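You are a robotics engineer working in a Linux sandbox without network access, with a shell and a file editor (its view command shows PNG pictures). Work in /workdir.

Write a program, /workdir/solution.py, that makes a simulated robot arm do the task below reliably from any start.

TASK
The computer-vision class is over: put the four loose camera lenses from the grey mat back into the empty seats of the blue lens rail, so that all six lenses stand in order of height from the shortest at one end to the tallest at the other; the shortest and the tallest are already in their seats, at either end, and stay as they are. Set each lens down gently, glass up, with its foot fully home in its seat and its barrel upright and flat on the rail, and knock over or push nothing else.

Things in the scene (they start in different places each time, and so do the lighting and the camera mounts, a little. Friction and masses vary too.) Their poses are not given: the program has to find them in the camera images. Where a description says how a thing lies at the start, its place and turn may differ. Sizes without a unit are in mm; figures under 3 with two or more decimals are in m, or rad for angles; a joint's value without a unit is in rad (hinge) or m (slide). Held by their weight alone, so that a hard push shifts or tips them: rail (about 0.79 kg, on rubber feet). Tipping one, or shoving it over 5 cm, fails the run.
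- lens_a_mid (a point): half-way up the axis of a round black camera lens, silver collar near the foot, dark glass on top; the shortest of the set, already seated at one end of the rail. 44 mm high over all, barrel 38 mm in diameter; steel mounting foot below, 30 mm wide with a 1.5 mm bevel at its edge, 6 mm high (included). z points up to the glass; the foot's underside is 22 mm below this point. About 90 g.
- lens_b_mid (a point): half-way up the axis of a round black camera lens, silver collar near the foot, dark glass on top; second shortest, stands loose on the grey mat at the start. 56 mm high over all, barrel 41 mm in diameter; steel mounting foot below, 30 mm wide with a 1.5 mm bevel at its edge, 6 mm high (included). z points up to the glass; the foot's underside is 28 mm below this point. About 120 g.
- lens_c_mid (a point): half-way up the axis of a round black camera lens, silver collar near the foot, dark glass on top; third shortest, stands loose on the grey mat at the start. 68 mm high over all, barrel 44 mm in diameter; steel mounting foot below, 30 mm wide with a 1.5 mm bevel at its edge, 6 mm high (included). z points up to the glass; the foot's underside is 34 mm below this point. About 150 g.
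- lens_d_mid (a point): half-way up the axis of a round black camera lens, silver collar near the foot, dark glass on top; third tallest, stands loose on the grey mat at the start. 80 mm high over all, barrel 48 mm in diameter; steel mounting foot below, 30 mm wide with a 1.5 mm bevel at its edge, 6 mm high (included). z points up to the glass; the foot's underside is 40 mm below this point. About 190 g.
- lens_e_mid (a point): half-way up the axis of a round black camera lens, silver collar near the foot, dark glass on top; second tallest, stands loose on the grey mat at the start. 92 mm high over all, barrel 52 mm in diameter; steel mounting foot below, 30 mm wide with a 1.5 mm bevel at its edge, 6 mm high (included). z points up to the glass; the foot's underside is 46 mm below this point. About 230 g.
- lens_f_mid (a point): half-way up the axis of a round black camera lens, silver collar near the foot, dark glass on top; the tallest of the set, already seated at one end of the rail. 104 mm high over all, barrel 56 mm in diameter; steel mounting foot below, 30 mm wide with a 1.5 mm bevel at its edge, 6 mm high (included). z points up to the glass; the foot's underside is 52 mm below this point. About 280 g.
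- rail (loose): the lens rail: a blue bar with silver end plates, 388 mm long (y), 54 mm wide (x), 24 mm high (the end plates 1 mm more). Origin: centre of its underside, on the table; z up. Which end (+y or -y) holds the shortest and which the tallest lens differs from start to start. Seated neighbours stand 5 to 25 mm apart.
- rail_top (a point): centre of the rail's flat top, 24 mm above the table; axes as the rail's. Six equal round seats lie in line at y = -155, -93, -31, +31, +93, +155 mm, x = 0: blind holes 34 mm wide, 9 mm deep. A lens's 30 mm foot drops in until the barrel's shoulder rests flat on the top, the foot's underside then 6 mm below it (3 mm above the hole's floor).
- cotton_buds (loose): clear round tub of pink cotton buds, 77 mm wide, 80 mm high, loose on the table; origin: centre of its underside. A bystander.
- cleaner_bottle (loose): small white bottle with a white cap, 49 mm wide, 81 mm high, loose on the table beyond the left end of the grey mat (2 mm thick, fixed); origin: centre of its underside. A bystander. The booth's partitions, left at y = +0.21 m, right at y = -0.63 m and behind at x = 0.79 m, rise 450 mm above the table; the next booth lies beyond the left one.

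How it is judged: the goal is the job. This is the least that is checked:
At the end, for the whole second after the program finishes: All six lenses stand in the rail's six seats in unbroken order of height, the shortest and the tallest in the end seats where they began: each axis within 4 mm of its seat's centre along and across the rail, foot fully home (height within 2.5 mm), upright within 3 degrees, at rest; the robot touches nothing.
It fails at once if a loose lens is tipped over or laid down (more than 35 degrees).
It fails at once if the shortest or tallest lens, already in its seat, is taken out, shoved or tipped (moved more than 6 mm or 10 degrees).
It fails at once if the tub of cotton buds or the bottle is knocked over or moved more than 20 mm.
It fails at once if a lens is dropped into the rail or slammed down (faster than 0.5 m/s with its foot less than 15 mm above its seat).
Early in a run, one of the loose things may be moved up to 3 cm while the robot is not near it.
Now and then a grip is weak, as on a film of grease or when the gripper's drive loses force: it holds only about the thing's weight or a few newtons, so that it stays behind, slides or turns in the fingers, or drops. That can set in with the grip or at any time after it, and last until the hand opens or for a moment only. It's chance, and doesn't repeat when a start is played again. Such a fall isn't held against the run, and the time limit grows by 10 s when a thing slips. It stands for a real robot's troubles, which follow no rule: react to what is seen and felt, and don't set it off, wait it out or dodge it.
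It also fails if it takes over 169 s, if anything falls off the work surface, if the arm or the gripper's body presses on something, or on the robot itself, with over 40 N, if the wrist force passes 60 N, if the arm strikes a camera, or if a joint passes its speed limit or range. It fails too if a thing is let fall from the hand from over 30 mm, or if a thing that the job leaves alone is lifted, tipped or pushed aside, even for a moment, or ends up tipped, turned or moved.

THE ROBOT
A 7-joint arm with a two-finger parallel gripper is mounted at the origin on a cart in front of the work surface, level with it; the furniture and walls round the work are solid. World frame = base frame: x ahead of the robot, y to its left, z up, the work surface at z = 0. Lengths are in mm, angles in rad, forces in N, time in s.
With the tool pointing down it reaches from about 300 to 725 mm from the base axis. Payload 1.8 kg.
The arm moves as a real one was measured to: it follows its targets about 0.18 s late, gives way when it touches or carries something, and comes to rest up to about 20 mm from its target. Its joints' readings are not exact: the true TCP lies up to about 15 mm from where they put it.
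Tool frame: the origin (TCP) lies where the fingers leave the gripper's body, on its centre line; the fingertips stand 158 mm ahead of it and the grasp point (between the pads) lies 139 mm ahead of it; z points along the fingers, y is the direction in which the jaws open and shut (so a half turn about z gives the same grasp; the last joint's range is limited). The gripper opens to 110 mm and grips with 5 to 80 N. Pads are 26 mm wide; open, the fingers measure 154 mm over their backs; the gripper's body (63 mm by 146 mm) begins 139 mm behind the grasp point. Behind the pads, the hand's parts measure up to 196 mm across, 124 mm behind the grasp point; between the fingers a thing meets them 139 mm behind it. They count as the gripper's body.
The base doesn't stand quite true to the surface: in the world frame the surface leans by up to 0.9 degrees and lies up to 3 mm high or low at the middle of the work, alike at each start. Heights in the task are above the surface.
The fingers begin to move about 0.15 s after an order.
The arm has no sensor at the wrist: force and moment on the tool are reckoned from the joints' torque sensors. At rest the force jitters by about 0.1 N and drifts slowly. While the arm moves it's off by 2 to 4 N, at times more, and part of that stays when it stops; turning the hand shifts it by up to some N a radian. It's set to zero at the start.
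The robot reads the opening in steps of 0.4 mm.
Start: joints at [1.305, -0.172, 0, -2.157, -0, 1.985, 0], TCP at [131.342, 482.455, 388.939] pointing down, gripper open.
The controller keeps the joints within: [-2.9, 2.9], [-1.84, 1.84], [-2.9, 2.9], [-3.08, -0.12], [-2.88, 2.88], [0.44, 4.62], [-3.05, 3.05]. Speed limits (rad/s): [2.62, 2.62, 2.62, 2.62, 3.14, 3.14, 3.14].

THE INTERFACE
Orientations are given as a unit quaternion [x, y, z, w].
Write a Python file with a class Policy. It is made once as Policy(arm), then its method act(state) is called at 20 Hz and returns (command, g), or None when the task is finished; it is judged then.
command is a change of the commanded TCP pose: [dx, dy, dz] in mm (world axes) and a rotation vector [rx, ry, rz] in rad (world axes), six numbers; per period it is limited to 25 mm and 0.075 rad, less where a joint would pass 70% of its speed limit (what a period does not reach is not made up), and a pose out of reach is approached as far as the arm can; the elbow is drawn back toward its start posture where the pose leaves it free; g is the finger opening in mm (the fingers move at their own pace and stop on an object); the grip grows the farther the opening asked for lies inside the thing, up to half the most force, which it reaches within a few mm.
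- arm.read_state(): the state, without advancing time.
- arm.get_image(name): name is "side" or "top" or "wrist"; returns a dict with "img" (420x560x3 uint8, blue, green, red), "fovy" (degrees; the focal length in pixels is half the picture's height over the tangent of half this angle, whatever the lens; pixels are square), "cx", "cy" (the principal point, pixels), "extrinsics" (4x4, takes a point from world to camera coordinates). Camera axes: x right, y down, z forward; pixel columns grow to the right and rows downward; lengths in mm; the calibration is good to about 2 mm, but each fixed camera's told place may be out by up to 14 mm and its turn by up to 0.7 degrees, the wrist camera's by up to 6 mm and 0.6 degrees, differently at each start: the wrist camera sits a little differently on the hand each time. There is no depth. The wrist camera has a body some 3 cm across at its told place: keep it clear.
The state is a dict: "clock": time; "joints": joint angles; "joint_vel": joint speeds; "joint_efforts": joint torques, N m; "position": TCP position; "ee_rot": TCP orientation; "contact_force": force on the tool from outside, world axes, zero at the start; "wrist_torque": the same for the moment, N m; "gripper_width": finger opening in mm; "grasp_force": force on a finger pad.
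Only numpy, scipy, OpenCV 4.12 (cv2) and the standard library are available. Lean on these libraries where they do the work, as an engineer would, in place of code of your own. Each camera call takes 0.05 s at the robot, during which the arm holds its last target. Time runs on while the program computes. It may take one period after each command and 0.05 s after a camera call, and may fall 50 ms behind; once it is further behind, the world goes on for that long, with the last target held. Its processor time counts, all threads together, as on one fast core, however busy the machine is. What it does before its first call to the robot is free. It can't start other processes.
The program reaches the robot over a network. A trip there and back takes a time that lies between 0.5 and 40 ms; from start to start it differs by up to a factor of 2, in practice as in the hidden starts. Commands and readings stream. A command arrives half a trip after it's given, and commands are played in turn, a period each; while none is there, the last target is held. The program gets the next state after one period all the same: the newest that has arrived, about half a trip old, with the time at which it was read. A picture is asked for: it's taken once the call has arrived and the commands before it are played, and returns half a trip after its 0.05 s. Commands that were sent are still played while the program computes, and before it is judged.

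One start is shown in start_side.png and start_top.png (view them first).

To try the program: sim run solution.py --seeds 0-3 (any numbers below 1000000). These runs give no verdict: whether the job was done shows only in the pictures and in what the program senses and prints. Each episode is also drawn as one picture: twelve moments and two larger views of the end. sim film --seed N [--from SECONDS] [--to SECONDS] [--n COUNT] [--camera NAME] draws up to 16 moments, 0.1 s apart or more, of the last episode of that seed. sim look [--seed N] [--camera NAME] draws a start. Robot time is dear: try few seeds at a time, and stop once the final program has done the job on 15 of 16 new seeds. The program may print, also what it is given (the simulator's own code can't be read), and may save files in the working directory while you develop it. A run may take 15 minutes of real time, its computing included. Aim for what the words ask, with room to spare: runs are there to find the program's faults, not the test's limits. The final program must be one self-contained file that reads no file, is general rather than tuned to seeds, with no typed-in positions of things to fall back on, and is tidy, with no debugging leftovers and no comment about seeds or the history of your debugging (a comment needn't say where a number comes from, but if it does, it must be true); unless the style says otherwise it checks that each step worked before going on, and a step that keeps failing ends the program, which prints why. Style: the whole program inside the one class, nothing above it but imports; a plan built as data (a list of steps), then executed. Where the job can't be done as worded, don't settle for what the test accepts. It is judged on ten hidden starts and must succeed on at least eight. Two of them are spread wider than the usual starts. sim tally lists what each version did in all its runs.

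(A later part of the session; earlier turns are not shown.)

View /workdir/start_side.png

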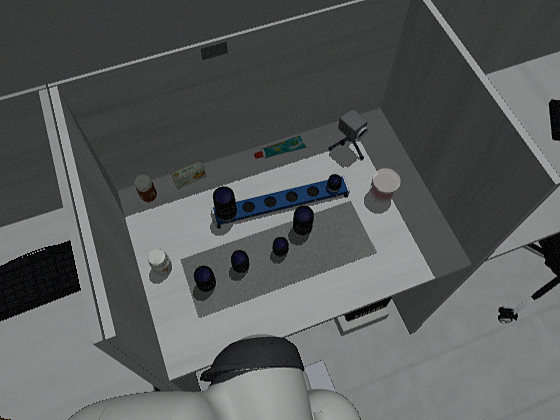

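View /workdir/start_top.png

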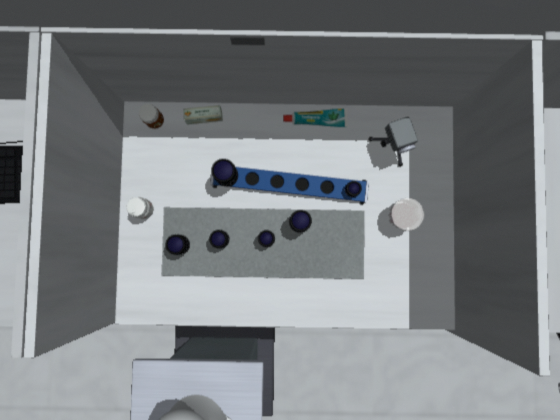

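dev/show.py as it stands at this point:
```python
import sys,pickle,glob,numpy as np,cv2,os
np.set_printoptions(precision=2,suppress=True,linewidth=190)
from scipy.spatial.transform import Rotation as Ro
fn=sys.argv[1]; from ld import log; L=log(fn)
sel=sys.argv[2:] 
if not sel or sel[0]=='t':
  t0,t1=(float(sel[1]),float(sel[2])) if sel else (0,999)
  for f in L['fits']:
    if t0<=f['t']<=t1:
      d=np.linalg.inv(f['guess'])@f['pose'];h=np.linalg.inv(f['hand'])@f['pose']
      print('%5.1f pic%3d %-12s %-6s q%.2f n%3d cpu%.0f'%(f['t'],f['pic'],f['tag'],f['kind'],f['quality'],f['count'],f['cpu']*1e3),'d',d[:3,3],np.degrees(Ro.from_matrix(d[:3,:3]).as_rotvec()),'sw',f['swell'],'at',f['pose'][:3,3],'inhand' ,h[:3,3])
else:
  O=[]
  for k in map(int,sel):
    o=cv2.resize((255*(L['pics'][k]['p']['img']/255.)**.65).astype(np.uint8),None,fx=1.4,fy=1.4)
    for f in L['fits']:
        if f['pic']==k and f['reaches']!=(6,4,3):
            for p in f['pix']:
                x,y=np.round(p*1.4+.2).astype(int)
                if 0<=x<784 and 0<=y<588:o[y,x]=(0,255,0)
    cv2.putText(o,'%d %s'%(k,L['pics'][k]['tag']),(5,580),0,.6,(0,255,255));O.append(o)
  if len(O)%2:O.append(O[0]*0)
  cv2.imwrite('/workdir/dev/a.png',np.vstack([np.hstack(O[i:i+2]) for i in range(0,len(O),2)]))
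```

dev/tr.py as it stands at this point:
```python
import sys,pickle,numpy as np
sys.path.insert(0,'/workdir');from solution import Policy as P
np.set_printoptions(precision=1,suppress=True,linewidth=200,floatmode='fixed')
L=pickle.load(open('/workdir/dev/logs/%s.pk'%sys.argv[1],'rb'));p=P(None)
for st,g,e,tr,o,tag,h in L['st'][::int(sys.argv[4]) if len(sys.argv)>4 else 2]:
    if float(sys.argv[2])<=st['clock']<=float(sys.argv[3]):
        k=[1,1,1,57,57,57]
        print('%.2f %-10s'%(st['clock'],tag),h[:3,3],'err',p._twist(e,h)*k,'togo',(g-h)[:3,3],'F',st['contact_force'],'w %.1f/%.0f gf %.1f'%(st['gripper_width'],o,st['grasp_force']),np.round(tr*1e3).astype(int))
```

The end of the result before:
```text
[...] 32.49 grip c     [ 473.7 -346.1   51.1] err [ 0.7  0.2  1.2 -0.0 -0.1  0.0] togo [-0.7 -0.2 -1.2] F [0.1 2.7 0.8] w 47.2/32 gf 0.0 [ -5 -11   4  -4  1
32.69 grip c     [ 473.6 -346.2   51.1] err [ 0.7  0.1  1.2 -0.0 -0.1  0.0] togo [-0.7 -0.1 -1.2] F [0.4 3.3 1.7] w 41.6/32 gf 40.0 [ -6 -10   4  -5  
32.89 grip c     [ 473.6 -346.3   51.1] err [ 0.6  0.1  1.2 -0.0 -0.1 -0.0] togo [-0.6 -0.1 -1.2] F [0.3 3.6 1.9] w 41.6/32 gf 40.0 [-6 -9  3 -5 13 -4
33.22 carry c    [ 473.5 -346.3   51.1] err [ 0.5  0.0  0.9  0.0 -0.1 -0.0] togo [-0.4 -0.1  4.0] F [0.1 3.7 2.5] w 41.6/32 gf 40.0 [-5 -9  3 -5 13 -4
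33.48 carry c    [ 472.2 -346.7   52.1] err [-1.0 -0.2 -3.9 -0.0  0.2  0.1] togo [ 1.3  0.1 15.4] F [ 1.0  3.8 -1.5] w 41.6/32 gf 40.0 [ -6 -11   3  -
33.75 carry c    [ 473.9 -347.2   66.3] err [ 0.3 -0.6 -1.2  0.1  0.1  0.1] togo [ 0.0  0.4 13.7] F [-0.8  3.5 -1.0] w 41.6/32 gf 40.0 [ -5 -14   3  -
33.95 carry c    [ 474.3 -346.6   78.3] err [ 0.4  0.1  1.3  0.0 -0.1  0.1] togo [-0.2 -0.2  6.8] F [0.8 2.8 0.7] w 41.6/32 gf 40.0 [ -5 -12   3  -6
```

```bash
cd /workdir; python3 dev/show.py 2223547 t 66 92 | cut -c1-180; python3 dev/tr.py 2223547 68.5 76 4 | cut -c1-140;  python3 dev/show.py 2222346 t 46.5 55| cut -c1-180; python3 dev/show.py 2222346 t 60 83| cut -c1-180
```

View /workdir/pics/film_7_11.png

```text
 66.4 pic 81 grip e       glass  q1.00 n 72 cpu19 d [-2.15  0.02 -0.74] [0. 0. 0.] sw [-0.] at [459.87  48.26  -4.2 ] inhand [ -0.91   0.06 -50.92]
 66.4 pic 81 grip e       barrel q0.99 n120 cpu24 d [0.51 0.33 0.37] [ 0.19 -0.21 -0.  ] sw [-0.43 -0.02] at [460.19  47.76  -3.82] inhand [ -0.4    0.38 -50.55]
 66.4 pic 81 grip e       barrel q0.98 n120 cpu16 d [0.03 0.04 0.  ] [ 0.03 -0.02 -0.  ] sw [-0.44 -0.02] at [460.23  47.72  -3.82] inhand [ -0.37   0.42 -50.55]
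 66.7 pic 82 carry e      barrel q0.98 n120 cpu24 d [ 0.09 -0.03  0.28] [ 0.01  0.02 -0.  ] sw [-0.51 -0.01] at [460.35  46.67  -3.49] inhand [ -0.31   0.35 -50.27]
 67.0 pic 83 carry e      barrel q0.98 n120 cpu23 d [0.1  0.02 0.13] [ 0.02 -0.01 -0.  ] sw [-0.47 -0.02] at [460.08  46.66  -1.09] inhand [ -0.3    0.4  -50.42]
 67.3 pic 84 carry e      barrel q0.97 n120 cpu28 d [0.06 0.01 0.18] [ 0.01  0.01 -0.  ] sw [-0.49 -0.02] at [460.26  47.68  13.3 ] inhand [ -0.34   0.39 -50.37]
 67.6 pic 85 carry e      barrel q0.97 n120 cpu20 d [0.1  0.1  0.15] [ 0.05 -0.01 -0.  ] sw [-0.5  -0.01] at [460.16  47.09  29.62] inhand [ -0.31   0.49 -50.41]
 67.9 pic 86 carry e      barrel q0.94 n120 cpu24 d [0.04 0.04 0.27] [ 0.05  0.08 -0.  ] sw [-0.42 -0.02] at [460.04  48.11  48.05] inhand [ -0.37   0.42 -50.28]
 68.3 pic 87 carry e      barrel q0.97 n120 cpu24 d [0.02 0.14 0.08] [ 0.05  0.04 -0.  ] sw [-0.46 -0.02] at [460.11  47.61  62.97] inhand [ -0.38   0.52 -50.47]
 68.6 pic 88 carry e      barrel q0.97 n120 cpu24 d [0.06 0.16 0.22] [ 0.07  0.04 -0.  ] sw [-0.47 -0.02] at [460.06  48.32  73.37] inhand [ -0.34   0.55 -50.33]
 69.0 pic 89 carry e      barrel q0.96 n120 cpu28 d [ 0.01 -0.05  0.17] [-0.04  0.09 -0.  ] sw [-0.43 -0.02] at [460.21  47.73  76.6 ] inhand [ -0.39   0.33 -50.39]
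 69.3 pic 90 carry e      barrel q0.97 n120 cpu24 d [ 0.04 -0.04  0.31] [-0.04  0.1  -0.  ] sw [-0.42 -0.02] at [467.27  41.4   78.09] inhand [ -0.36   0.34 -50.25]
 69.4 pic 92 set_down e   glass  q1.00 n 72 cpu20 d [-4.1   0.57 -4.25] [-0.01  0.    0.  ] sw [-0.] at [475.74  34.66  73.35] inhand [ -0.29   0.18 -54.83]
 69.4 pic 92 set_down e   barrel q0.98 n120 cpu28 d [0.01 0.28 0.03] [ 0.14  0.01 -0.  ] sw [-0.58 -0.  ] at [476.01  34.65  73.38] inhand [ -0.27   0.46 -54.79]
 74.3 pic 93 set_down e/low glass  q1.00 n 72 cpu24 d [-1.66  0.27 -0.21] [0. 0. 0.] sw [0.] at [473.36  38.13  -3.85] inhand [ -0.38  -0.04 -55.01]
 74.3 pic 93 set_down e/low barrel q0.97 n120 cpu24 d [0.13 0.4  0.08] [ 0.22 -0.06 -0.  ] sw [-0.59 -0.01] at [473.75  37.99  -3.76] inhand [ -0.25   0.36 -54.93]
 74.8 pic 94 set_down e/low glass  q1.00 n 72 cpu16 d [-1.42  0.41  0.07] [-0.  0. -0.] sw [0.] at [473.55  38.52  -3.72] inhand [ -0.8    0.12 -54.9 ]
 74.8 pic 94 set_down e/low barrel q0.98 n121 cpu32 d [ 0.22 -0.26  0.54] [-0.15  0.03 -0.  ] sw [-0.21 -0.05] at [473.28  38.3   -3.19] inhand [ -0.58  -0.14 -54.36]
 75.0 pic 95 grip e       glass  q1.00 n 72 cpu16 d [-1.68  0.35 -0.57] [ 0.  0. -0.] sw [0.] at [473.44  38.48  -3.77] inhand [ -0.76   0.01 -54.94]
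 75.0 pic 95 grip e       barrel q0.98 n120 cpu20 d [ 0.12 -0.19  0.57] [-0.1   0.11 -0.  ] sw [-0.16 -0.06] at [473.24  38.38  -3.2 ] inhand [ -0.65  -0.18 -54.38]
 76.8 pic 96 grip e       glass  q1.00 n 72 cpu16 d [-2.2   0.58 -0.59] [-0. -0.  0.] sw [-0.] at [473.77  38.59  -3.8 ] inhand [ -0.55   0.06 -51.03]
 76.8 pic 96 grip e       barrel q0.95 n120 cpu28 d [0.72 0.37 0.3 ] [ 0.22 -0.37 -0.  ] sw [-0.57 -0.01] at [474.13  37.86  -3.49] inhand [  0.17   0.43 -50.73]
 76.8 pic 96 grip e       barrel q0.95 n120 cpu20 d [0.07 0.01 0.02] [ 0.01 -0.03 -0.  ] sw [-0.59 -0.  ] at [474.15  37.8   -3.47] inhand [  0.24   0.45 -50.7 ]
 77.1 pic 97 carry e      barrel q0.96 n120 cpu24 d [-0.06  0.05 -0.07] [ 0.07  0.04 -0.  ] sw [-0.53 -0.01] at [474.22  37.96  -3.52] inhand [  0.12   0.49 -50.8 ]
 77.4 pic 98 carry e      barrel q0.95 n120 cpu20 d [-0.07 -0.05  0.02] [ 0.05  0.11 -0.  ] sw [-0.54 -0.01] at [472.49  37.78  -1.6 ] inhand [  0.11   0.38 -50.71]
 77.7 pic 99 carry e      barrel q0.93 n120 cpu24 d [-0.1   0.03  0.02] [ 0.06  0.12 -0.  ] sw [-0.5  -0.02] at [473.53  37.95  12.65] inhand [  0.07   0.46 -50.71]
 78.0 pic100 carry e      barrel q0.96 n120 cpu20 d [-0.09 -0.02 -0.44] [ 0.02 -0.01 -0.  ] sw [-0.58 -0.01] at [473.19  38.25  27.59] inhand [  0.08   0.42 -51.17]
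 78.3 pic101 carry e      barrel q0.97 n120 cpu24 d [-0.13  0.07 -0.29] [ 0.08  0.05 -0.  ] sw [-0.51 -0.02] at [473.58  38.85  45.76] inhand [  0.05   0.5  -51.02]
 78.7 pic102 carry e      barrel q0.95 n120 cpu20 d [-0.1   0.06 -0.47] [ 0.04 -0.01 -0.  ] sw [-0.57 -0.01] at [473.71  38.89  60.74] inhand [  0.08   0.49 -51.2 ]
 79.0 pic103 carry e      barrel q0.95 n120 cpu24 d [-0.16  0.08 -0.29] [ 0.11  0.05 -0.  ] sw [-0.51 -0.02] at [473.79  38.75  71.75] inhand [  0.02   0.52 -51.02]
 79.4 pic104 carry e      barrel q0.96 n120 cpu28 d [-0.08  0.11 -0.15] [ 0.1   0.05 -0.  ] sw [-0.44 -0.02] at [474.26  38.06  76.39] inhand [  0.1    0.55 -50.88]
 79.8 pic105 carry e      barrel q0.93 n120 cpu28 d [-0.11 -0.04 -0.05] [ 0.03  0.08 -0.  ] sw [-0.48 -0.02] at [481.86  31.05  78.13] inhand [  0.07   0.39 -50.78]
 80.1 pic106 carry e      barrel q0.92 n120 cpu24 d [-0.17 -0.02 -0.3 ] [ 0.05  0.06 -0.  ] sw [-0.46 -0.02] at [498.47  14.86  77.26] inhand [  0.01   0.42 -51.03]
 80.4 pic107 carry e      barrel q0.95 n120 cpu20 d [-0.11 -0.11 -0.51] [-0.02 -0.03 -0.  ] sw [-0.59 -0.01] at [520.09  -6.03  77.67] inhand [  0.07   0.32 -51.24]
 80.7 pic108 carry e      barrel q0.93 n120 cpu20 d [-0.12 -0.12 -0.48] [-0.02  0.01 -0.  ] sw [-0.51 -0.02] at [543.87 -27.87  77.07] inhand [  0.06   0.32 -51.21]
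 81.0 pic109 carry e      barrel q0.94 n120 cpu20 d [-0.11 -0.1  -0.37] [-0.    0.03 -0.  ] sw [-0.5  -0.02] at [565.23 -47.48  77.33] inhand [  0.07   0.34 -51.1 ]
 81.3 pic110 carry e      barrel q0.96 n 98 cpu24 d [ 0.01 -0.25 -0.77] [-0.1  -0.14  0.  ] sw [-0.78  0.02] at [580.42 -60.97  76.34] inhand [  0.19   0.19 -51.5 ]
 81.7 pic111 insert e     barrel q0.94 n 90 cpu20 d [ 0.19 -0.36 -0.15] [-0.17 -0.12  0.  ] sw [-0.81  0.02] at [586.45 -66.97  76.98] inhand [  0.36   0.08 -50.88]
 81.7 pic111 insert e     rim    q1.00 n 60 cpu24 d [ 0.32 -0.77 -0.27] [-0.   -0.   -0.02] sw [-0.   -0.67 -0.25] at [ 632.07 -182.64   21.63] inhand [ 107.72   62.73 -106.33]
 82.0 pic112 insert e     barrel q0.93 n 90 cpu32 d [-0.08  0.05 -0.28] [ 0.04 -0.03  0.  ] sw [-0.81  0.02] at [586.82 -67.38  77.16] inhand [  0.28   0.13 -51.16]
 82.3 pic113 insert e     barrel q0.89 n 84 cpu28 d [ 0.05 -0.07  0.06] [-0.08 -0.02  0.  ] sw [-0.87  0.03] at [593.15 -71.09  77.93] inhand [  0.41   0.01 -50.82]
 82.7 pic114 insert e     barrel q0.92 n 75 cpu24 d [ 0.18 -0.02  0.71] [-0.08  0.08  0.  ] sw [-0.88  0.03] at [606.32 -75.78  78.51] inhand [  0.53   0.06 -50.18]
 83.0 pic115 insert e     barrel q0.87 n 67 cpu28 d [ 0.23 -0.    1.72] [-0.16  0.42 -0.  ] sw [-0.84  0.03] at [622.06 -82.07  79.61] inhand [  0.58   0.07 -49.16]
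 83.3 pic116 insert e     barrel q0.93 n 56 cpu32 d [-0.27  0.19 -0.24] [-0.27 -0.71 -0.  ] sw [-0.47 -0.02] at [636.68 -86.7   77.36] inhand [  0.09   0.27 -51.12]
 83.3 pic117 insert e     barrel q0.95 n 60 cpu28 d [-1.    0.38 -2.21] [-0.05 -0.01 -0.  ] sw [-0.47 -0.03] at [638.94 -86.83  75.36] inhand [ -0.62   0.46 -53.1 ]
 83.8 pic118 carry e      barrel q0.97 n 60 cpu28 d [-0.11  0.42  0.32] [ 0.   -0.15 -0.  ] sw [-0.62 -0.  ] at [636.54 -84.79  75.74] inhand [  0.25   0.49 -50.56]
 84.1 pic119 carry e      barrel q0.85 n 68 cpu28 d [-0.06 -0.1   0.36] [-0.1   0.18  0.  ] sw [-0.86  0.03] at [617.44 -77.1   76.97] inhand [  0.29  -0.02 -50.52]
 85.2 pic120 insert e     barrel q0.91 n 89 cpu24 d [-0.02 -0.03 -0.27] [-0.01 -0.07  0.  ] sw [-0.86  0.02] at [588.12 -66.16  77.43] inhand [  0.34   0.04 -51.15]
 85.2 pic120 insert e     rim    q1.00 n 59 cpu20 d [ 0.03  0.01 -0.19] [ 0.   -0.01 -0.04] sw [ 0.   -0.6  -0.31] at [ 632.1  -182.64   21.44] inhand [ 108.88   61.14 -107.06]
 85.5 pic121 insert e     barrel q0.91 n 89 cpu24 d [-0.02 -0.03 -0.11] [-0.04  0.01  0.  ] sw [-0.87  0.03] at [588.09 -66.44  77.35] inhand [  0.32   0.01 -51.27]
 85.8 pic122 insert e     barrel q0.89 n 84 cpu24 d [0.08 0.04 0.24] [-0.    0.03  0.  ] sw [-0.85  0.03] at [594.7  -70.41  80.04] inhand [  0.42   0.08 -50.91]
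 86.1 pic123 insert e     barrel q0.89 n 74 cpu20 d [ 0.17 -0.04  1.05] [-0.1  0.2  0. ] sw [-0.89  0.03] at [608.45 -75.61  79.36] inhand [  0.5  -0.  -50.1]
 86.5 pic124 insert e     barrel q0.88 n 67 cpu32 d [ 0.18 -0.11  1.87] [-0.18  0.41  0.  ] sw [-0.84  0.03] at [624.3  -83.09  80.93] inhand [  0.5   -0.06 -49.28]
 86.8 pic125 insert e     barrel q0.95 n 61 cpu24 d [-0.86  0.51 -1.72] [ 0.   -0.09 -0.  ] sw [-0.43 -0.03] at [639.23 -87.13  76.41] inhand [ -0.5    0.55 -52.88]
 87.2 pic126 insert e     barrel q0.97 n 64 cpu24 d [-0.96  0.49 -1.67] [ 0.04  0.19 -0.  ] sw [-0.36 -0.04] at [646.49 -88.78  75.13] inhand [ -0.6    0.53 -52.84]
 87.5 pic127 insert e     barrel q0.96 n 68 cpu24 d [-0.96  0.6  -1.67] [ 0.15  0.19 -0.  ] sw [-0.43 -0.04] at [647.34 -89.73  66.32] inhand [ -0.6    0.65 -52.84]
 87.9 pic128 insert e     barrel q0.96 n 76 cpu16 d [-0.86  0.48 -1.78] [ 0.01  0.15 -0.  ] sw [-0.49 -0.02] at [646.78 -89.32  48.6 ] inhand [ -0.5    0.53 -52.94]
 88.2 pic129 insert e     barrel q0.95 n 77 cpu20 d [-0.43  0.54 -1.33] [ 0.15  0.04 -0.  ] sw [-0.55 -0.02] at [646.76 -90.41  36.08] inhand [ -0.08   0.58 -52.49]
 88.5 pic130 insert e     barrel q0.94 n 77 cpu30 d [-0.18  0.49 -0.92] [ 0.14  0.01 -0.  ] sw [-0.54 -0.01] at [647.04 -90.5   31.22] inhand [  0.17   0.53 -52.08]
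 91.0 pic131 insert e/low barrel q0.96 n 77 cpu24 d [ 0.64  0.64 -0.38] [ 0.34 -0.5   0.  ] sw [-0.69 -0.  ] at [647.25 -91.34  14.  ] inhand [  0.98   0.68 -51.53]
 91.5 pic132 release e    glass  q1.00 n 72 cpu16 d [-2.07  0.24 -0.57] [0. 0. 0.] sw [0.] at [646.69 -89.23  13.75] inhand [ -0.93  -0.21 -51.79]
 91.5 pic132 release e    barrel q0.97 n 77 cpu16 d [1.49 0.11 0.71] [ 0.11 -0.73 -0.  ] sw [-0.36 -0.03] at [646.56 -90.71  14.47] inhand [  0.56  -0.09 -51.07]
68.69 carry e    [459.2  47.4 125.4] err [-0.5 -0.3 -0.1  0.0  0.0 -0.0] togo [0.5 0.3 2.5] F [ 0.2  4.7 -2.2] w 49.5/40 gf 40.0 [  1 -18   
68.89 carry e    [459.3  47.6 126.7] err [-0.4 -0.1 -0.6  0.0  0.0  0.0] togo [ 3.3 -2.5  1.2] F [-0.5  4.7 -1.1] w 49.5/40 gf 40.0 [  1 -18
69.16 carry e    [462.1  45.0 127.9] err [-1.1  0.5  0.2  0.1 -0.1  0.1] togo [ 9.1 -7.7 -0.1] F [ 0.2  2.8 -0.6] w 49.5/40 gf 40.0 [  0 -16
69.42 set_down e [471.2  37.7 128.4] err [0.0 0.0 0.0 0.0 0.0 0.0] togo [ 0.0 -0.0 -0.3] F [ 0.5  3.1 -0.0] w 50.3/40 gf 13.6 [  1 -15   1  
69.76 set_down e [478.3  31.3 125.5] err [ 7.1 -6.4 -2.4 -0.0  0.3 -0.3] togo [-7.1  6.4 -4.4] F [ 0.4  0.8 -0.3] w 48.8/40 gf 40.0 [  3 -18
69.96 set_down e [471.0  42.4 121.1] err [-0.3  4.7 -1.6 -0.1  0.2  0.3] togo [  0.3  -4.7 -13.1] F [ 0.9  4.0 -1.1] w 48.8/40 gf 40.0 [  0 
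70.16 set_down e [471.3  36.6 112.7] err [-0.0 -1.1  1.0 -0.0 -0.0 -0.0] togo [  0.1   1.1 -17.8] F [ 0.6  1.7 -1.3] w 48.8/40 gf 40.0 [  1 
70.36 set_down e [470.7  37.9  97.3] err [-0.6  0.2 -2.0 -0.0 -0.0  0.1] togo [ 0.7 -0.2 -9.3] F [ 0.4  4.0 -0.5] w 48.8/40 gf 40.0 [  1 -17
70.56 set_down e/low [471.0  38.1  88.6] err [-0.4  0.4 -2.5 -0.0  0.2  0.1] togo [ 0.4 -0.4 -2.7] F [ 0.7  4.7 -0.6] w 48.8/40 gf 40.0 [  1
70.76 set_down e/low [471.9  38.2  87.7] err [ 0.5  0.5  0.6 -0.0  0.0  0.1] togo [-0.5 -0.5 -4.2] F [ 0.4  4.2 -0.3] w 48.8/40 gf 40.0 [  0
70.96 set_down e/low [471.1  38.1  85.1] err [-0.2  0.4  0.7 -0.0 -0.0  0.1] togo [ 0.2 -0.4 -4.0] F [ 1.1  3.6 -0.0] w 48.8/40 gf 40.0 [  0
71.16 set_down e/low [471.1  38.1  82.1] err [-0.3  0.4  0.1 -0.0  0.0  0.1] togo [ 0.3 -0.4 -3.3] F [0.4 3.6 0.7] w 48.8/40 gf 40.0 [  0 -1
71.36 set_down e/low [471.5  38.2  79.9] err [ 0.1  0.5  0.3 -0.0 -0.0  0.0] togo [-0.1 -0.5 -3.5] F [-0.6  3.5 -0.3] w 48.8/40 gf 40.0 [  0
71.56 set_down e/low [471.3  38.2  77.4] err [-0.1  0.5  0.3 -0.0 -0.0  0.1] togo [ 0.1 -0.5 -3.5] F [-0.7  3.0 -0.2] w 48.8/40 gf 40.0 [ -1
71.76 set_down e/low [471.3  38.1  74.9] err [-0.0  0.4  0.2 -0.0  0.0  0.0] togo [ 0.0 -0.4 -3.4] F [0.6 3.1 0.1] w 48.8/40 gf 40.0 [ -1 -1
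71.96 set_down e/low [471.3  38.0  72.5] err [-0.0  0.3  0.1  0.0  0.0  0.0] togo [ 0.0 -0.3 -3.3] F [0.7 2.8 0.1] w 48.8/40 gf 40.0 [ -1 -1
72.16 set_down e/low [471.4  38.0  70.1] err [ 0.0  0.3  0.1  0.0 -0.0 -0.0] togo [-0.0 -0.3 -3.3] F [-0.0  2.6  0.1] w 48.8/40 gf 40.0 [ -1
72.36 set_down e/low [471.4  37.9  67.7] err [ 0.1  0.2  0.2  0.0 -0.0 -0.0] togo [-0.1 -0.2 -3.3] F [ 0.1  3.1 -1.5] w 48.8/40 gf 40.0 [ -1
72.56 set_down e/low [471.3  37.9  65.2] err [-0.1  0.2  0.0  0.0  0.0 -0.0] togo [ 0.1 -0.2 -3.2] F [0.3 3.5 0.8] w 48.8/40 gf 40.0 [ -1 -1
72.76 set_down e/low [471.5  37.8  63.0] err [ 0.1  0.1  0.1  0.0 -0.0 -0.0] togo [-0.1 -0.1 -3.3] F [0.2 4.1 0.6] w 48.8/40 gf 40.0 [ -1 -1
72.96 set_down e/low [471.3  37.8  60.5] err [-0.0  0.1  0.1  0.0  0.0 -0.0] togo [ 0.0 -0.1 -3.3] F [0.2 3.6 0.5] w 48.8/40 gf 40.0 [ -1 -1
73.16 set_down e/low [471.4  37.7  58.1] err [ 0.0  0.0  0.0  0.0 -0.0 -0.0] togo [-0.0 -0.0 -3.2] F [0.3 2.6 0.5] w 48.8/40 gf 40.0 [ -1 -1
73.36 set_down e/low [471.3  37.8  55.7] err [-0.0  0.0  0.1  0.0 -0.0 -0.0] togo [ 0.0 -0.0 -3.3] F [1.5 2.2 0.1] w 48.8/40 gf 40.0 [ -1 -1
73.56 set_down e/low [471.3  37.8  53.3] err [-0.1  0.1  0.0  0.0  0.0 -0.0] togo [ 0.1 -0.1 -3.2] F [ 0.7  2.6 -0.5] w 48.8/40 gf 40.0 [ -1
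73.76 set_down e/low [471.5  37.8  51.2] err [ 0.1  0.1  0.3  0.0 -0.0 -0.0] togo [-0.1 -0.1 -3.5] F [-0.5  3.4  3.0] w 48.8/40 gf 40.0 [ -1
73.96 set_down e/low [472.1  37.8  51.2] err [ 0.7  0.1  2.7  0.0 -0.1 -0.0] togo [-0.7 -0.1 -5.9] F [-0.1  3.4  3.5] w 48.8/40 gf 40.0 [ -1
74.16 set_down e/low [472.7  37.8  51.1] err [ 0.2  0.0 -0.0  0.0 -0.0  0.0] togo [-0.2 -0.0  0.0] F [-0.5  3.3  6.2] w 48.8/40 gf 40.0 [ -1
74.42 set_down e/low [472.9  37.8  51.2] err [ 0.3 -0.0  0.1  0.0 -0.1 -0.0] togo [-0.3  0.0 -0.1] F [0.0 2.9 2.5] w 48.8/60 gf 40.0 [ -1 -1
74.62 set_down e/low [472.9  37.8  51.2] err [ 0.4 -0.0  0.1  0.0 -0.1 -0.0] togo [-0.4  0.0 -0.1] F [-0.2  2.9  0.8] w 59.3/60 gf 0.0 [ -1 
74.89 grip e     [472.9  37.8  51.2] err [ 0.4 -0.0  0.1  0.0 -0.1 -0.0] togo [-0.4  0.0 -0.1] F [-0.2  3.0  0.6] w 60.1/60 gf 0.0 [ -1 -17 
75.16 grip e     [472.9  37.8  51.2] err [ 0.3 -0.1  0.4  0.0 -0.1 -0.0] togo [ 0.1  0.9 -4.4] F [0.0 3.0 0.4] w 60.1/60 gf 0.0 [ -1 -16  -1
75.36 grip e     [473.6  37.1  51.1] err [ 0.8 -1.3  2.9 -0.0 -0.2 -0.1] togo [-0.6  1.6 -4.3] F [0.3 2.7 1.3] w 60.1/60 gf 0.0 [  0 -12   0
75.56 grip e     [473.2  37.3  48.0] err [ 0.3 -1.3  0.9 -0.0 -0.1 -0.0] togo [-0.2  1.3 -1.2] F [0.9 3.1 1.7] w 60.1/60 gf 0.0 [  0 -12   0
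75.76 grip e     [473.6  37.9  47.7] err [ 0.6 -0.8  0.8  0.0 -0.1 -0.0] togo [-0.6  0.8 -0.9] F [0.8 3.8 1.9] w 60.1/60 gf 0.0 [  1 -12   1
75.96 grip e     [473.8  38.3  47.8] err [ 0.8 -0.4  1.0  0.0 -0.1 -0.0] togo [-0.8  0.4 -1.0] F [0.7 3.4 1.6] w 60.1/60 gf 0.0 [  1 -11   1
 46.7 pic 54 carry d      barrel q0.96 n121 cpu19 d [0.08 0.18 0.11] [ 0.1   0.03 -0.  ] sw [-0.51 -0.02] at [ 444.49 -154.99   30.23] inhand [  1.03   0.45 -51.55]
 47.0 pic 55 carry d      barrel q0.93 n121 cpu24 d [0.09 0.1  0.4 ] [ 0.11  0.01 -0.  ] sw [-0.5  -0.02] at [ 451.44 -148.12   32.44] inhand [  1.04   0.37 -51.27]
 47.4 pic 56 carry d      barrel q0.96 n121 cpu24 d [0.18 0.26 0.5 ] [ 0.23 -0.02 -0.  ] sw [-0.53 -0.01] at [ 467.38 -132.29   32.18] inhand [  1.13   0.53 -51.16]
 47.7 pic 57 carry d      barrel q0.98 n121 cpu24 d [0.24 0.31 0.76] [ 0.23  0.03 -0.  ] sw [-0.53 -0.01] at [ 488.22 -110.59   33.12] inhand [  1.18   0.58 -50.91]
 48.0 pic 58 carry d      barrel q0.94 n121 cpu20 d [ 0.2  -0.04  0.54] [ 0.01 -0.   -0.  ] sw [-0.65  0.  ] at [510.11 -87.74  32.6 ] inhand [  1.15   0.23 -51.13]
 48.3 pic 59 carry d      barrel q0.96 n121 cpu20 d [ 0.2  -0.08  0.74] [-0.    0.05 -0.  ] sw [-0.62 -0.  ] at [529.57 -68.19  32.83] inhand [  1.15   0.19 -50.93]
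 48.5 pic 61 set_down d   glass  q1.00 n 72 cpu12 d [-2.79  0.34 -3.09] [0. 0. 0.] sw [0.] at [539.95 -58.18  28.75] inhand [  1.16   0.16 -54.79]
 48.5 pic 61 set_down d   barrel q0.94 n121 cpu20 d [-0.12  0.   -0.01] [-0.05  0.1  -0.  ] sw [-0.62 -0.01] at [539.96 -58.06  28.74] inhand [  1.04   0.16 -54.8 ]
 52.0 pic 62 set_down d/low glass  q1.00 n 72 cpu20 d [-1.54  0.15 -0.15] [-0.    0.01  0.  ] sw [0.] at [537.99 -61.16  -3.39] inhand [  0.79  -0.16 -54.96]
 52.0 pic 62 set_down d/low barrel q0.87 n121 cpu44 d [0.15 0.18 0.25] [ 0.09 -0.02 -0.  ] sw [-0.55 -0.02] at [538.16 -61.33  -3.15] inhand [  0.95   0.02 -54.71]
 52.5 pic 63 set_down d/low glass  q1.00 n 72 cpu20 d [-2.59  0.49 -2.54] [-0.02 -0.    0.  ] sw [-0.] at [542.92 -60.21  -5.73] inhand [ -0.8    4.5  -57.41]
 52.5 pic 63 set_down d/low barrel q0.99 n120 cpu28 d [ 1.63 -6.07  2.35] [-4.38 -0.54 -0.  ] sw [-0.1  -0.07] at [536.72 -61.2   -3.38] inhand [  0.81  -1.57 -55.05]
 52.7 pic 64 grip d       glass  q1.00 n 72 cpu16 d [-2.5   0.54 -2.6 ] [-0.02  0.   -0.  ] sw [-0.] at [543.13 -59.71  -6.24] inhand [ -0.88   4.59 -57.96]
 52.7 pic 64 grip d       barrel q0.99 n120 cpu32 d [ 2.06 -6.26  2.8 ] [-4.44 -0.75 -0.  ] sw [-0.07 -0.08] at [536.7  -61.11  -3.43] inhand [  1.16  -1.67 -55.14]
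 54.2 pic 65 grip d       glass  q1.00 n 72 cpu20 d [-1.81  0.48 -1.33] [-0.02  0.   -0.  ] sw [-0.] at [542.6  -60.55  -5.03] inhand [  0.12   1.35 -52.28]
 54.2 pic 65 grip d       barrel q0.90 n121 cpu32 d [ 1.25 -3.17  0.93] [-2.3  -0.65  0.  ] sw [-0.65 -0.02] at [539.31 -61.48  -4.1 ] inhand [  1.37  -1.82 -51.35]
 54.2 pic 65 grip d       barrel q0.92 n121 cpu24 d [ 0.45 -0.83  0.22] [-0.6  -0.27  0.  ] sw [-0.6  -0.02] at [538.46 -61.84  -3.83] inhand [  1.82  -2.64 -51.09]
 54.5 pic 66 carry d      barrel q0.92 n121 cpu36 d [ 0.46 -0.8   0.47] [-0.53 -0.21  0.  ] sw [-0.59 -0.02] at [538.57 -61.88  -3.45] inhand [  1.82  -2.6  -50.84]
 54.9 pic 67 carry d      barrel q0.93 n121 cpu28 d [ 0.46 -0.84  0.38] [-0.62 -0.19  0.  ] sw [-0.51 -0.03] at [539.21 -61.41   2.8 ] inhand [  1.82  -2.64 -50.93]
 61.3 pic 77 insert d/low barrel q0.87 n 84 cpu24 d [ 0.48  0.27 -0.86] [ 0.09 -0.58  0.  ] sw [-0.62 -0.02] at [608.37 -72.25  13.52] inhand [  2.4   -2.41 -51.44]
 61.9 pic 78 release d    glass  q1.00 n 72 cpu16 d [-1.5   0.83 -0.78] [ 0.01 -0.   -0.  ] sw [-0.] at [607.51 -70.95  13.57] inhand [  1.18  -3.55 -51.39]
 61.9 pic 78 release d    barrel q1.00 n 83 cpu31 d [ 1.02 -0.47  1.43] [-0.14 -0.37 -0.  ] sw [-0.32 -0.04] at [606.93 -71.9   15.01] inhand [  2.18  -3.95 -49.92]
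 65.2 pic 79 approach b   rim    q0.00 n  0 cpu4 d [-0.  0.  0.] [ 0.  0. -0.] sw [ 0. -1.  0.] at [611.46 -40.72  21.45] inhand [-290.24  129.06 -142.86]
 65.2 pic 79 approach b   glass  q0.94 n 72 cpu20 d [-0.87 -0.17  0.99] [-0.  0.  0.] sw [0.] at [ 481.14 -334.6    -3.35] inhand [   3.34   -1.98 -167.55]
 65.2 pic 79 approach b   barrel q0.99 n148 cpu28 d [-0.08 -0.5   1.09] [-0.42  0.45 -0.  ] sw [-0.48 -0.02] at [ 480.64 -334.52   -2.26] inhand [   3.25   -2.48 -166.45]
 66.8 pic 80 grip b       glass  q1.00 n 72 cpu28 d [-0.73  0.28  0.04] [ 0. -0. -0.] sw [-0.] at [ 480.92 -334.82   -2.22] inhand [  0.14   0.62 -52.34]
 66.8 pic 80 grip b       barrel q0.94 n121 cpu28 d [ 0.98 -0.16  1.16] [-0.07 -0.6   0.  ] sw [-0.39 -0.04] at [ 480.76 -335.79   -1.05] inhand [  1.12   0.45 -51.18]
 68.0 pic 81 grip b       glass  q0.97 n 72 cpu24 d [-2.07  0.58 -2.69] [-0.  0. -0.] sw [-0.] at [ 481.25 -335.55   -3.77] inhand [ -0.63   0.03 -53.18]
 68.0 pic 81 grip b       barrel q0.89 n122 cpu32 d [1.   0.64 0.76] [ 0.62 -0.77 -0.  ] sw [-0.57 -0.02] at [ 481.88 -336.54   -2.99] inhand [  0.37   0.67 -52.42]
 68.0 pic 81 grip b       barrel q0.89 n122 cpu28 d [ 0.31  0.01 -0.05] [ 0.   -0.37 -0.  ] sw [-0.64 -0.01] at [ 481.9  -336.84   -3.03] inhand [  0.67   0.69 -52.46]
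 68.4 pic 82 carry b      barrel q0.89 n122 cpu28 d [0.11 0.03 0.  ] [ 0.   -0.08  0.  ] sw [-0.68 -0.  ] at [ 482.09 -336.38   -2.76] inhand [  0.48   0.7  -52.41]
 68.7 pic 83 carry b      barrel q0.88 n122 cpu28 d [ 0.29  0.3  -0.15] [ 0.28 -0.43 -0.  ] sw [-0.73  0.  ] at [ 481.9  -336.36    9.15] inhand [  0.66   0.97 -52.56]
 69.0 pic 84 carry b      barrel q0.91 n122 cpu24 d [-0.11  0.31  0.17] [ 0.25  0.17 -0.  ] sw [-0.65 -0.01] at [ 482.53 -335.79   26.96] inhand [  0.26   0.98 -52.25]
 69.3 pic 85 carry b      barrel q0.87 n122 cpu24 d [-0.1   0.19  0.15] [ 0.12  0.19 -0.  ] sw [-0.64 -0.01] at [ 481.85 -336.31   29.52] inhand [  0.27   0.86 -52.27]
 69.7 pic 86 carry b      barrel q0.88 n122 cpu20 d [0.02 0.17 0.56] [ 0.13  0.22 -0.  ] sw [-0.58 -0.01] at [ 482.97 -329.33   29.66] inhand [  0.38   0.83 -51.86]
 70.0 pic 87 carry b      barrel q0.89 n122 cpu28 d [-0.05  0.36  0.33] [0.3  0.21 0.  ] sw [-0.65 -0.  ] at [ 482.33 -314.43   30.74] inhand [  0.31   1.03 -52.08]
 70.3 pic 88 carry b      barrel q0.86 n122 cpu28 d [0.1  0.22 0.8 ] [ 0.18  0.26 -0.  ] sw [-0.7   0.01] at [ 483.12 -292.68   30.61] inhand [  0.46   0.88 -51.61]
 70.6 pic 89 carry b      barrel q0.89 n122 cpu24 d [-0.07  0.39  0.26] [ 0.43  0.14 -0.  ] sw [-0.74  0.01] at [ 484.34 -265.27   30.71] inhand [  0.3    1.05 -52.15]
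 70.9 pic 90 carry b      barrel q0.89 n122 cpu20 d [-0.18  0.12  0.37] [0.22 0.37 0.  ] sw [-0.63 -0.  ] at [ 484.8  -234.5    30.61] inhand [  0.18   0.79 -52.05]
 71.2 pic 91 carry b      barrel q0.88 n122 cpu24 d [-0.32  0.29  0.37] [ 0.28  0.52 -0.  ] sw [-0.83  0.02] at [ 485.82 -201.91   30.9 ] inhand [  0.04   0.96 -52.05]
 71.5 pic 92 carry b      barrel q0.90 n122 cpu20 d [-0.09  0.28  1.05] [ 0.33  0.6  -0.  ] sw [-0.73  0.01] at [ 486.48 -170.94   31.62] inhand [  0.26   0.94 -51.37]
 71.8 pic 93 carry b      barrel q0.87 n122 cpu20 d [0.19 0.29 1.38] [ 0.36  0.28 -0.  ] sw [-0.8   0.02] at [ 487.41 -142.44   32.  ] inhand [  0.55   0.95 -51.04]
 72.2 pic 94 carry b      barrel q0.90 n122 cpu28 d [0.12 0.22 1.32] [ 0.32  0.47 -0.  ] sw [-0.82  0.03] at [ 488.1  -118.89   32.03] inhand [  0.47   0.87 -51.09]
 72.5 pic 95 carry b      barrel q0.88 n121 cpu20 d [-0.04  0.17  1.76] [0.31 0.75 0.  ] sw [-0.73  0.02] at [ 488.79 -100.47   32.48] inhand [  0.3    0.82 -50.65]
 72.8 pic 96 carry b      barrel q0.88 n121 cpu20 d [-0.36  0.22  1.12] [0.23 0.86 0.  ] sw [-0.79  0.02] at [489.27 -90.64  31.9 ] inhand [ -0.     0.88 -51.3 ]
 73.1 pic 97 carry b      barrel q0.90 n122 cpu24 d [-0.13  0.32  1.17] [ 0.37  0.57 -0.  ] sw [-0.76  0.02] at [489.98 -87.26  31.92] inhand [  0.22   0.97 -51.24]
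 73.4 pic 98 carry b      barrel q0.90 n122 cpu24 d [-0.01  0.05  1.53] [ 0.16  0.64 -0.  ] sw [-0.78  0.02] at [494.21 -78.01  33.76] inhand [  0.34   0.71 -50.89]
 73.7 pic 99 carry b      barrel q0.89 n122 cpu24 d [0.24 0.23 1.26] [ 0.33  0.27 -0.  ] sw [-0.88  0.03] at [502.34 -59.8   32.62] inhand [  0.6    0.88 -51.15]
 74.0 pic100 carry b      barrel q0.90 n122 cpu28 d [0.2  0.09 1.52] [ 0.21  0.35 -0.  ] sw [-0.79  0.02] at [513.76 -33.06  33.23] inhand [  0.55   0.74 -50.89]
 74.3 pic101 carry b      barrel q0.89 n122 cpu24 d [-0.05  0.19  1.22] [ 0.21  0.59 -0.  ] sw [-0.81  0.02] at [526.61  -4.49  32.63] inhand [  0.3    0.85 -51.19]
 74.7 pic102 carry b      barrel q0.93 n122 cpu23 d [0.31 0.2  1.09] [ 0.25  0.08 -0.  ] sw [-0.85  0.02] at [539.4   24.24  32.38] inhand [  0.67   0.86 -51.32]
 75.0 pic103 carry b      barrel q0.89 n122 cpu24 d [0.31 0.13 1.3 ] [ 0.22  0.23 -0.  ] sw [-0.8   0.02] at [550.56  48.01  32.47] inhand [  0.66   0.79 -51.11]
 75.3 pic104 carry b      barrel q0.90 n122 cpu32 d [0.22 0.17 1.06] [ 0.18  0.26 -0.  ] sw [-0.77  0.02] at [558.21  65.36  31.9 ] inhand [  0.58   0.82 -51.36]
 75.7 pic105 insert b     barrel q0.90 n122 cpu20 d [ 0.39 -0.06  1.79] [-0.01  0.42 -0.  ] sw [-0.83  0.03] at [561.15  72.17  32.42] inhand [  0.74   0.59 -50.62]
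 75.7 pic105 insert b     rim    q1.00 n 59 cpu28 d [-0.35  0.3   0.25] [ 0.04 -0.01 -0.14] sw [ 0.01 -0.46 -0.2 ] at [611.15 -40.38  21.69] inhand [107.09  62.7  -61.28]
 76.0 pic106 insert b     barrel q0.93 n121 cpu39 d [0.06 0.04 0.05] [ 0.09 -0.13  0.  ] sw [-0.77  0.01] at [562.22  70.8   32.79] inhand [  0.8    0.63 -50.57]
 76.3 pic107 insert b     barrel q0.89 n122 cpu24 d [-0.12  0.07 -0.35] [ 0.09 -0.08 -0.  ] sw [-0.84  0.02] at [569.1   67.65  32.82] inhand [  0.62   0.67 -50.97]
 76.6 pic108 insert b     barrel q0.90 n121 cpu24 d [ 0.08 -0.14 -0.07] [-0.07 -0.2   0.  ] sw [-0.77  0.01] at [582.62  64.29  32.48] inhand [  0.81   0.45 -50.69]
 76.9 pic109 insert b     barrel q0.83 n109 cpu28 d [-1.51 -0.09 -1.01] [-0.13  1.09 -0.  ] sw [-0.91  0.02] at [599.23  60.18  31.05] inhand [ -0.77   0.52 -51.64]
 77.2 pic110 insert b     barrel q0.84 n106 cpu28 d [-1.02 -0.12 -0.46] [-0.09  0.73 -0.  ] sw [-0.84  0.01] at [613.36  55.73  30.88] inhand [ -0.29   0.48 -51.09]
 77.9 pic111 insert b     barrel q0.87 n109 cpu20 d [-0.83  0.27 -1.27] [ 0.27  0.35 -0.  ] sw [-0.7  -0.01] at [621.45  52.66  29.83] inhand [ -0.09   0.88 -51.9 ]
 80.3 pic112 insert b/low barrel q0.88 n122 cpu24 d [-0.03  0.23 -0.22] [ 0.27 -0.16 -0.  ] sw [-0.75  0.01] at [622.11  52.3   12.86] inhand [  0.7    0.83 -50.84]
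 80.9 pic113 release b    glass  q0.99 n 72 cpu24 d [-1.19  0.37 -0.23] [-0.    0.01 -0.  ] sw [0.] at [621.08  52.59  12.82] inhand [  0.48  -0.22 -50.87]
 80.9 pic113 release b    barrel q0.92 n121 cpu36 d [-0.31 -0.13  0.81] [-0.1   0.66  0.  ] sw [-0.29 -0.06] at [620.98  52.93  13.63] inhand [  0.18  -0.36 -50.07]
```

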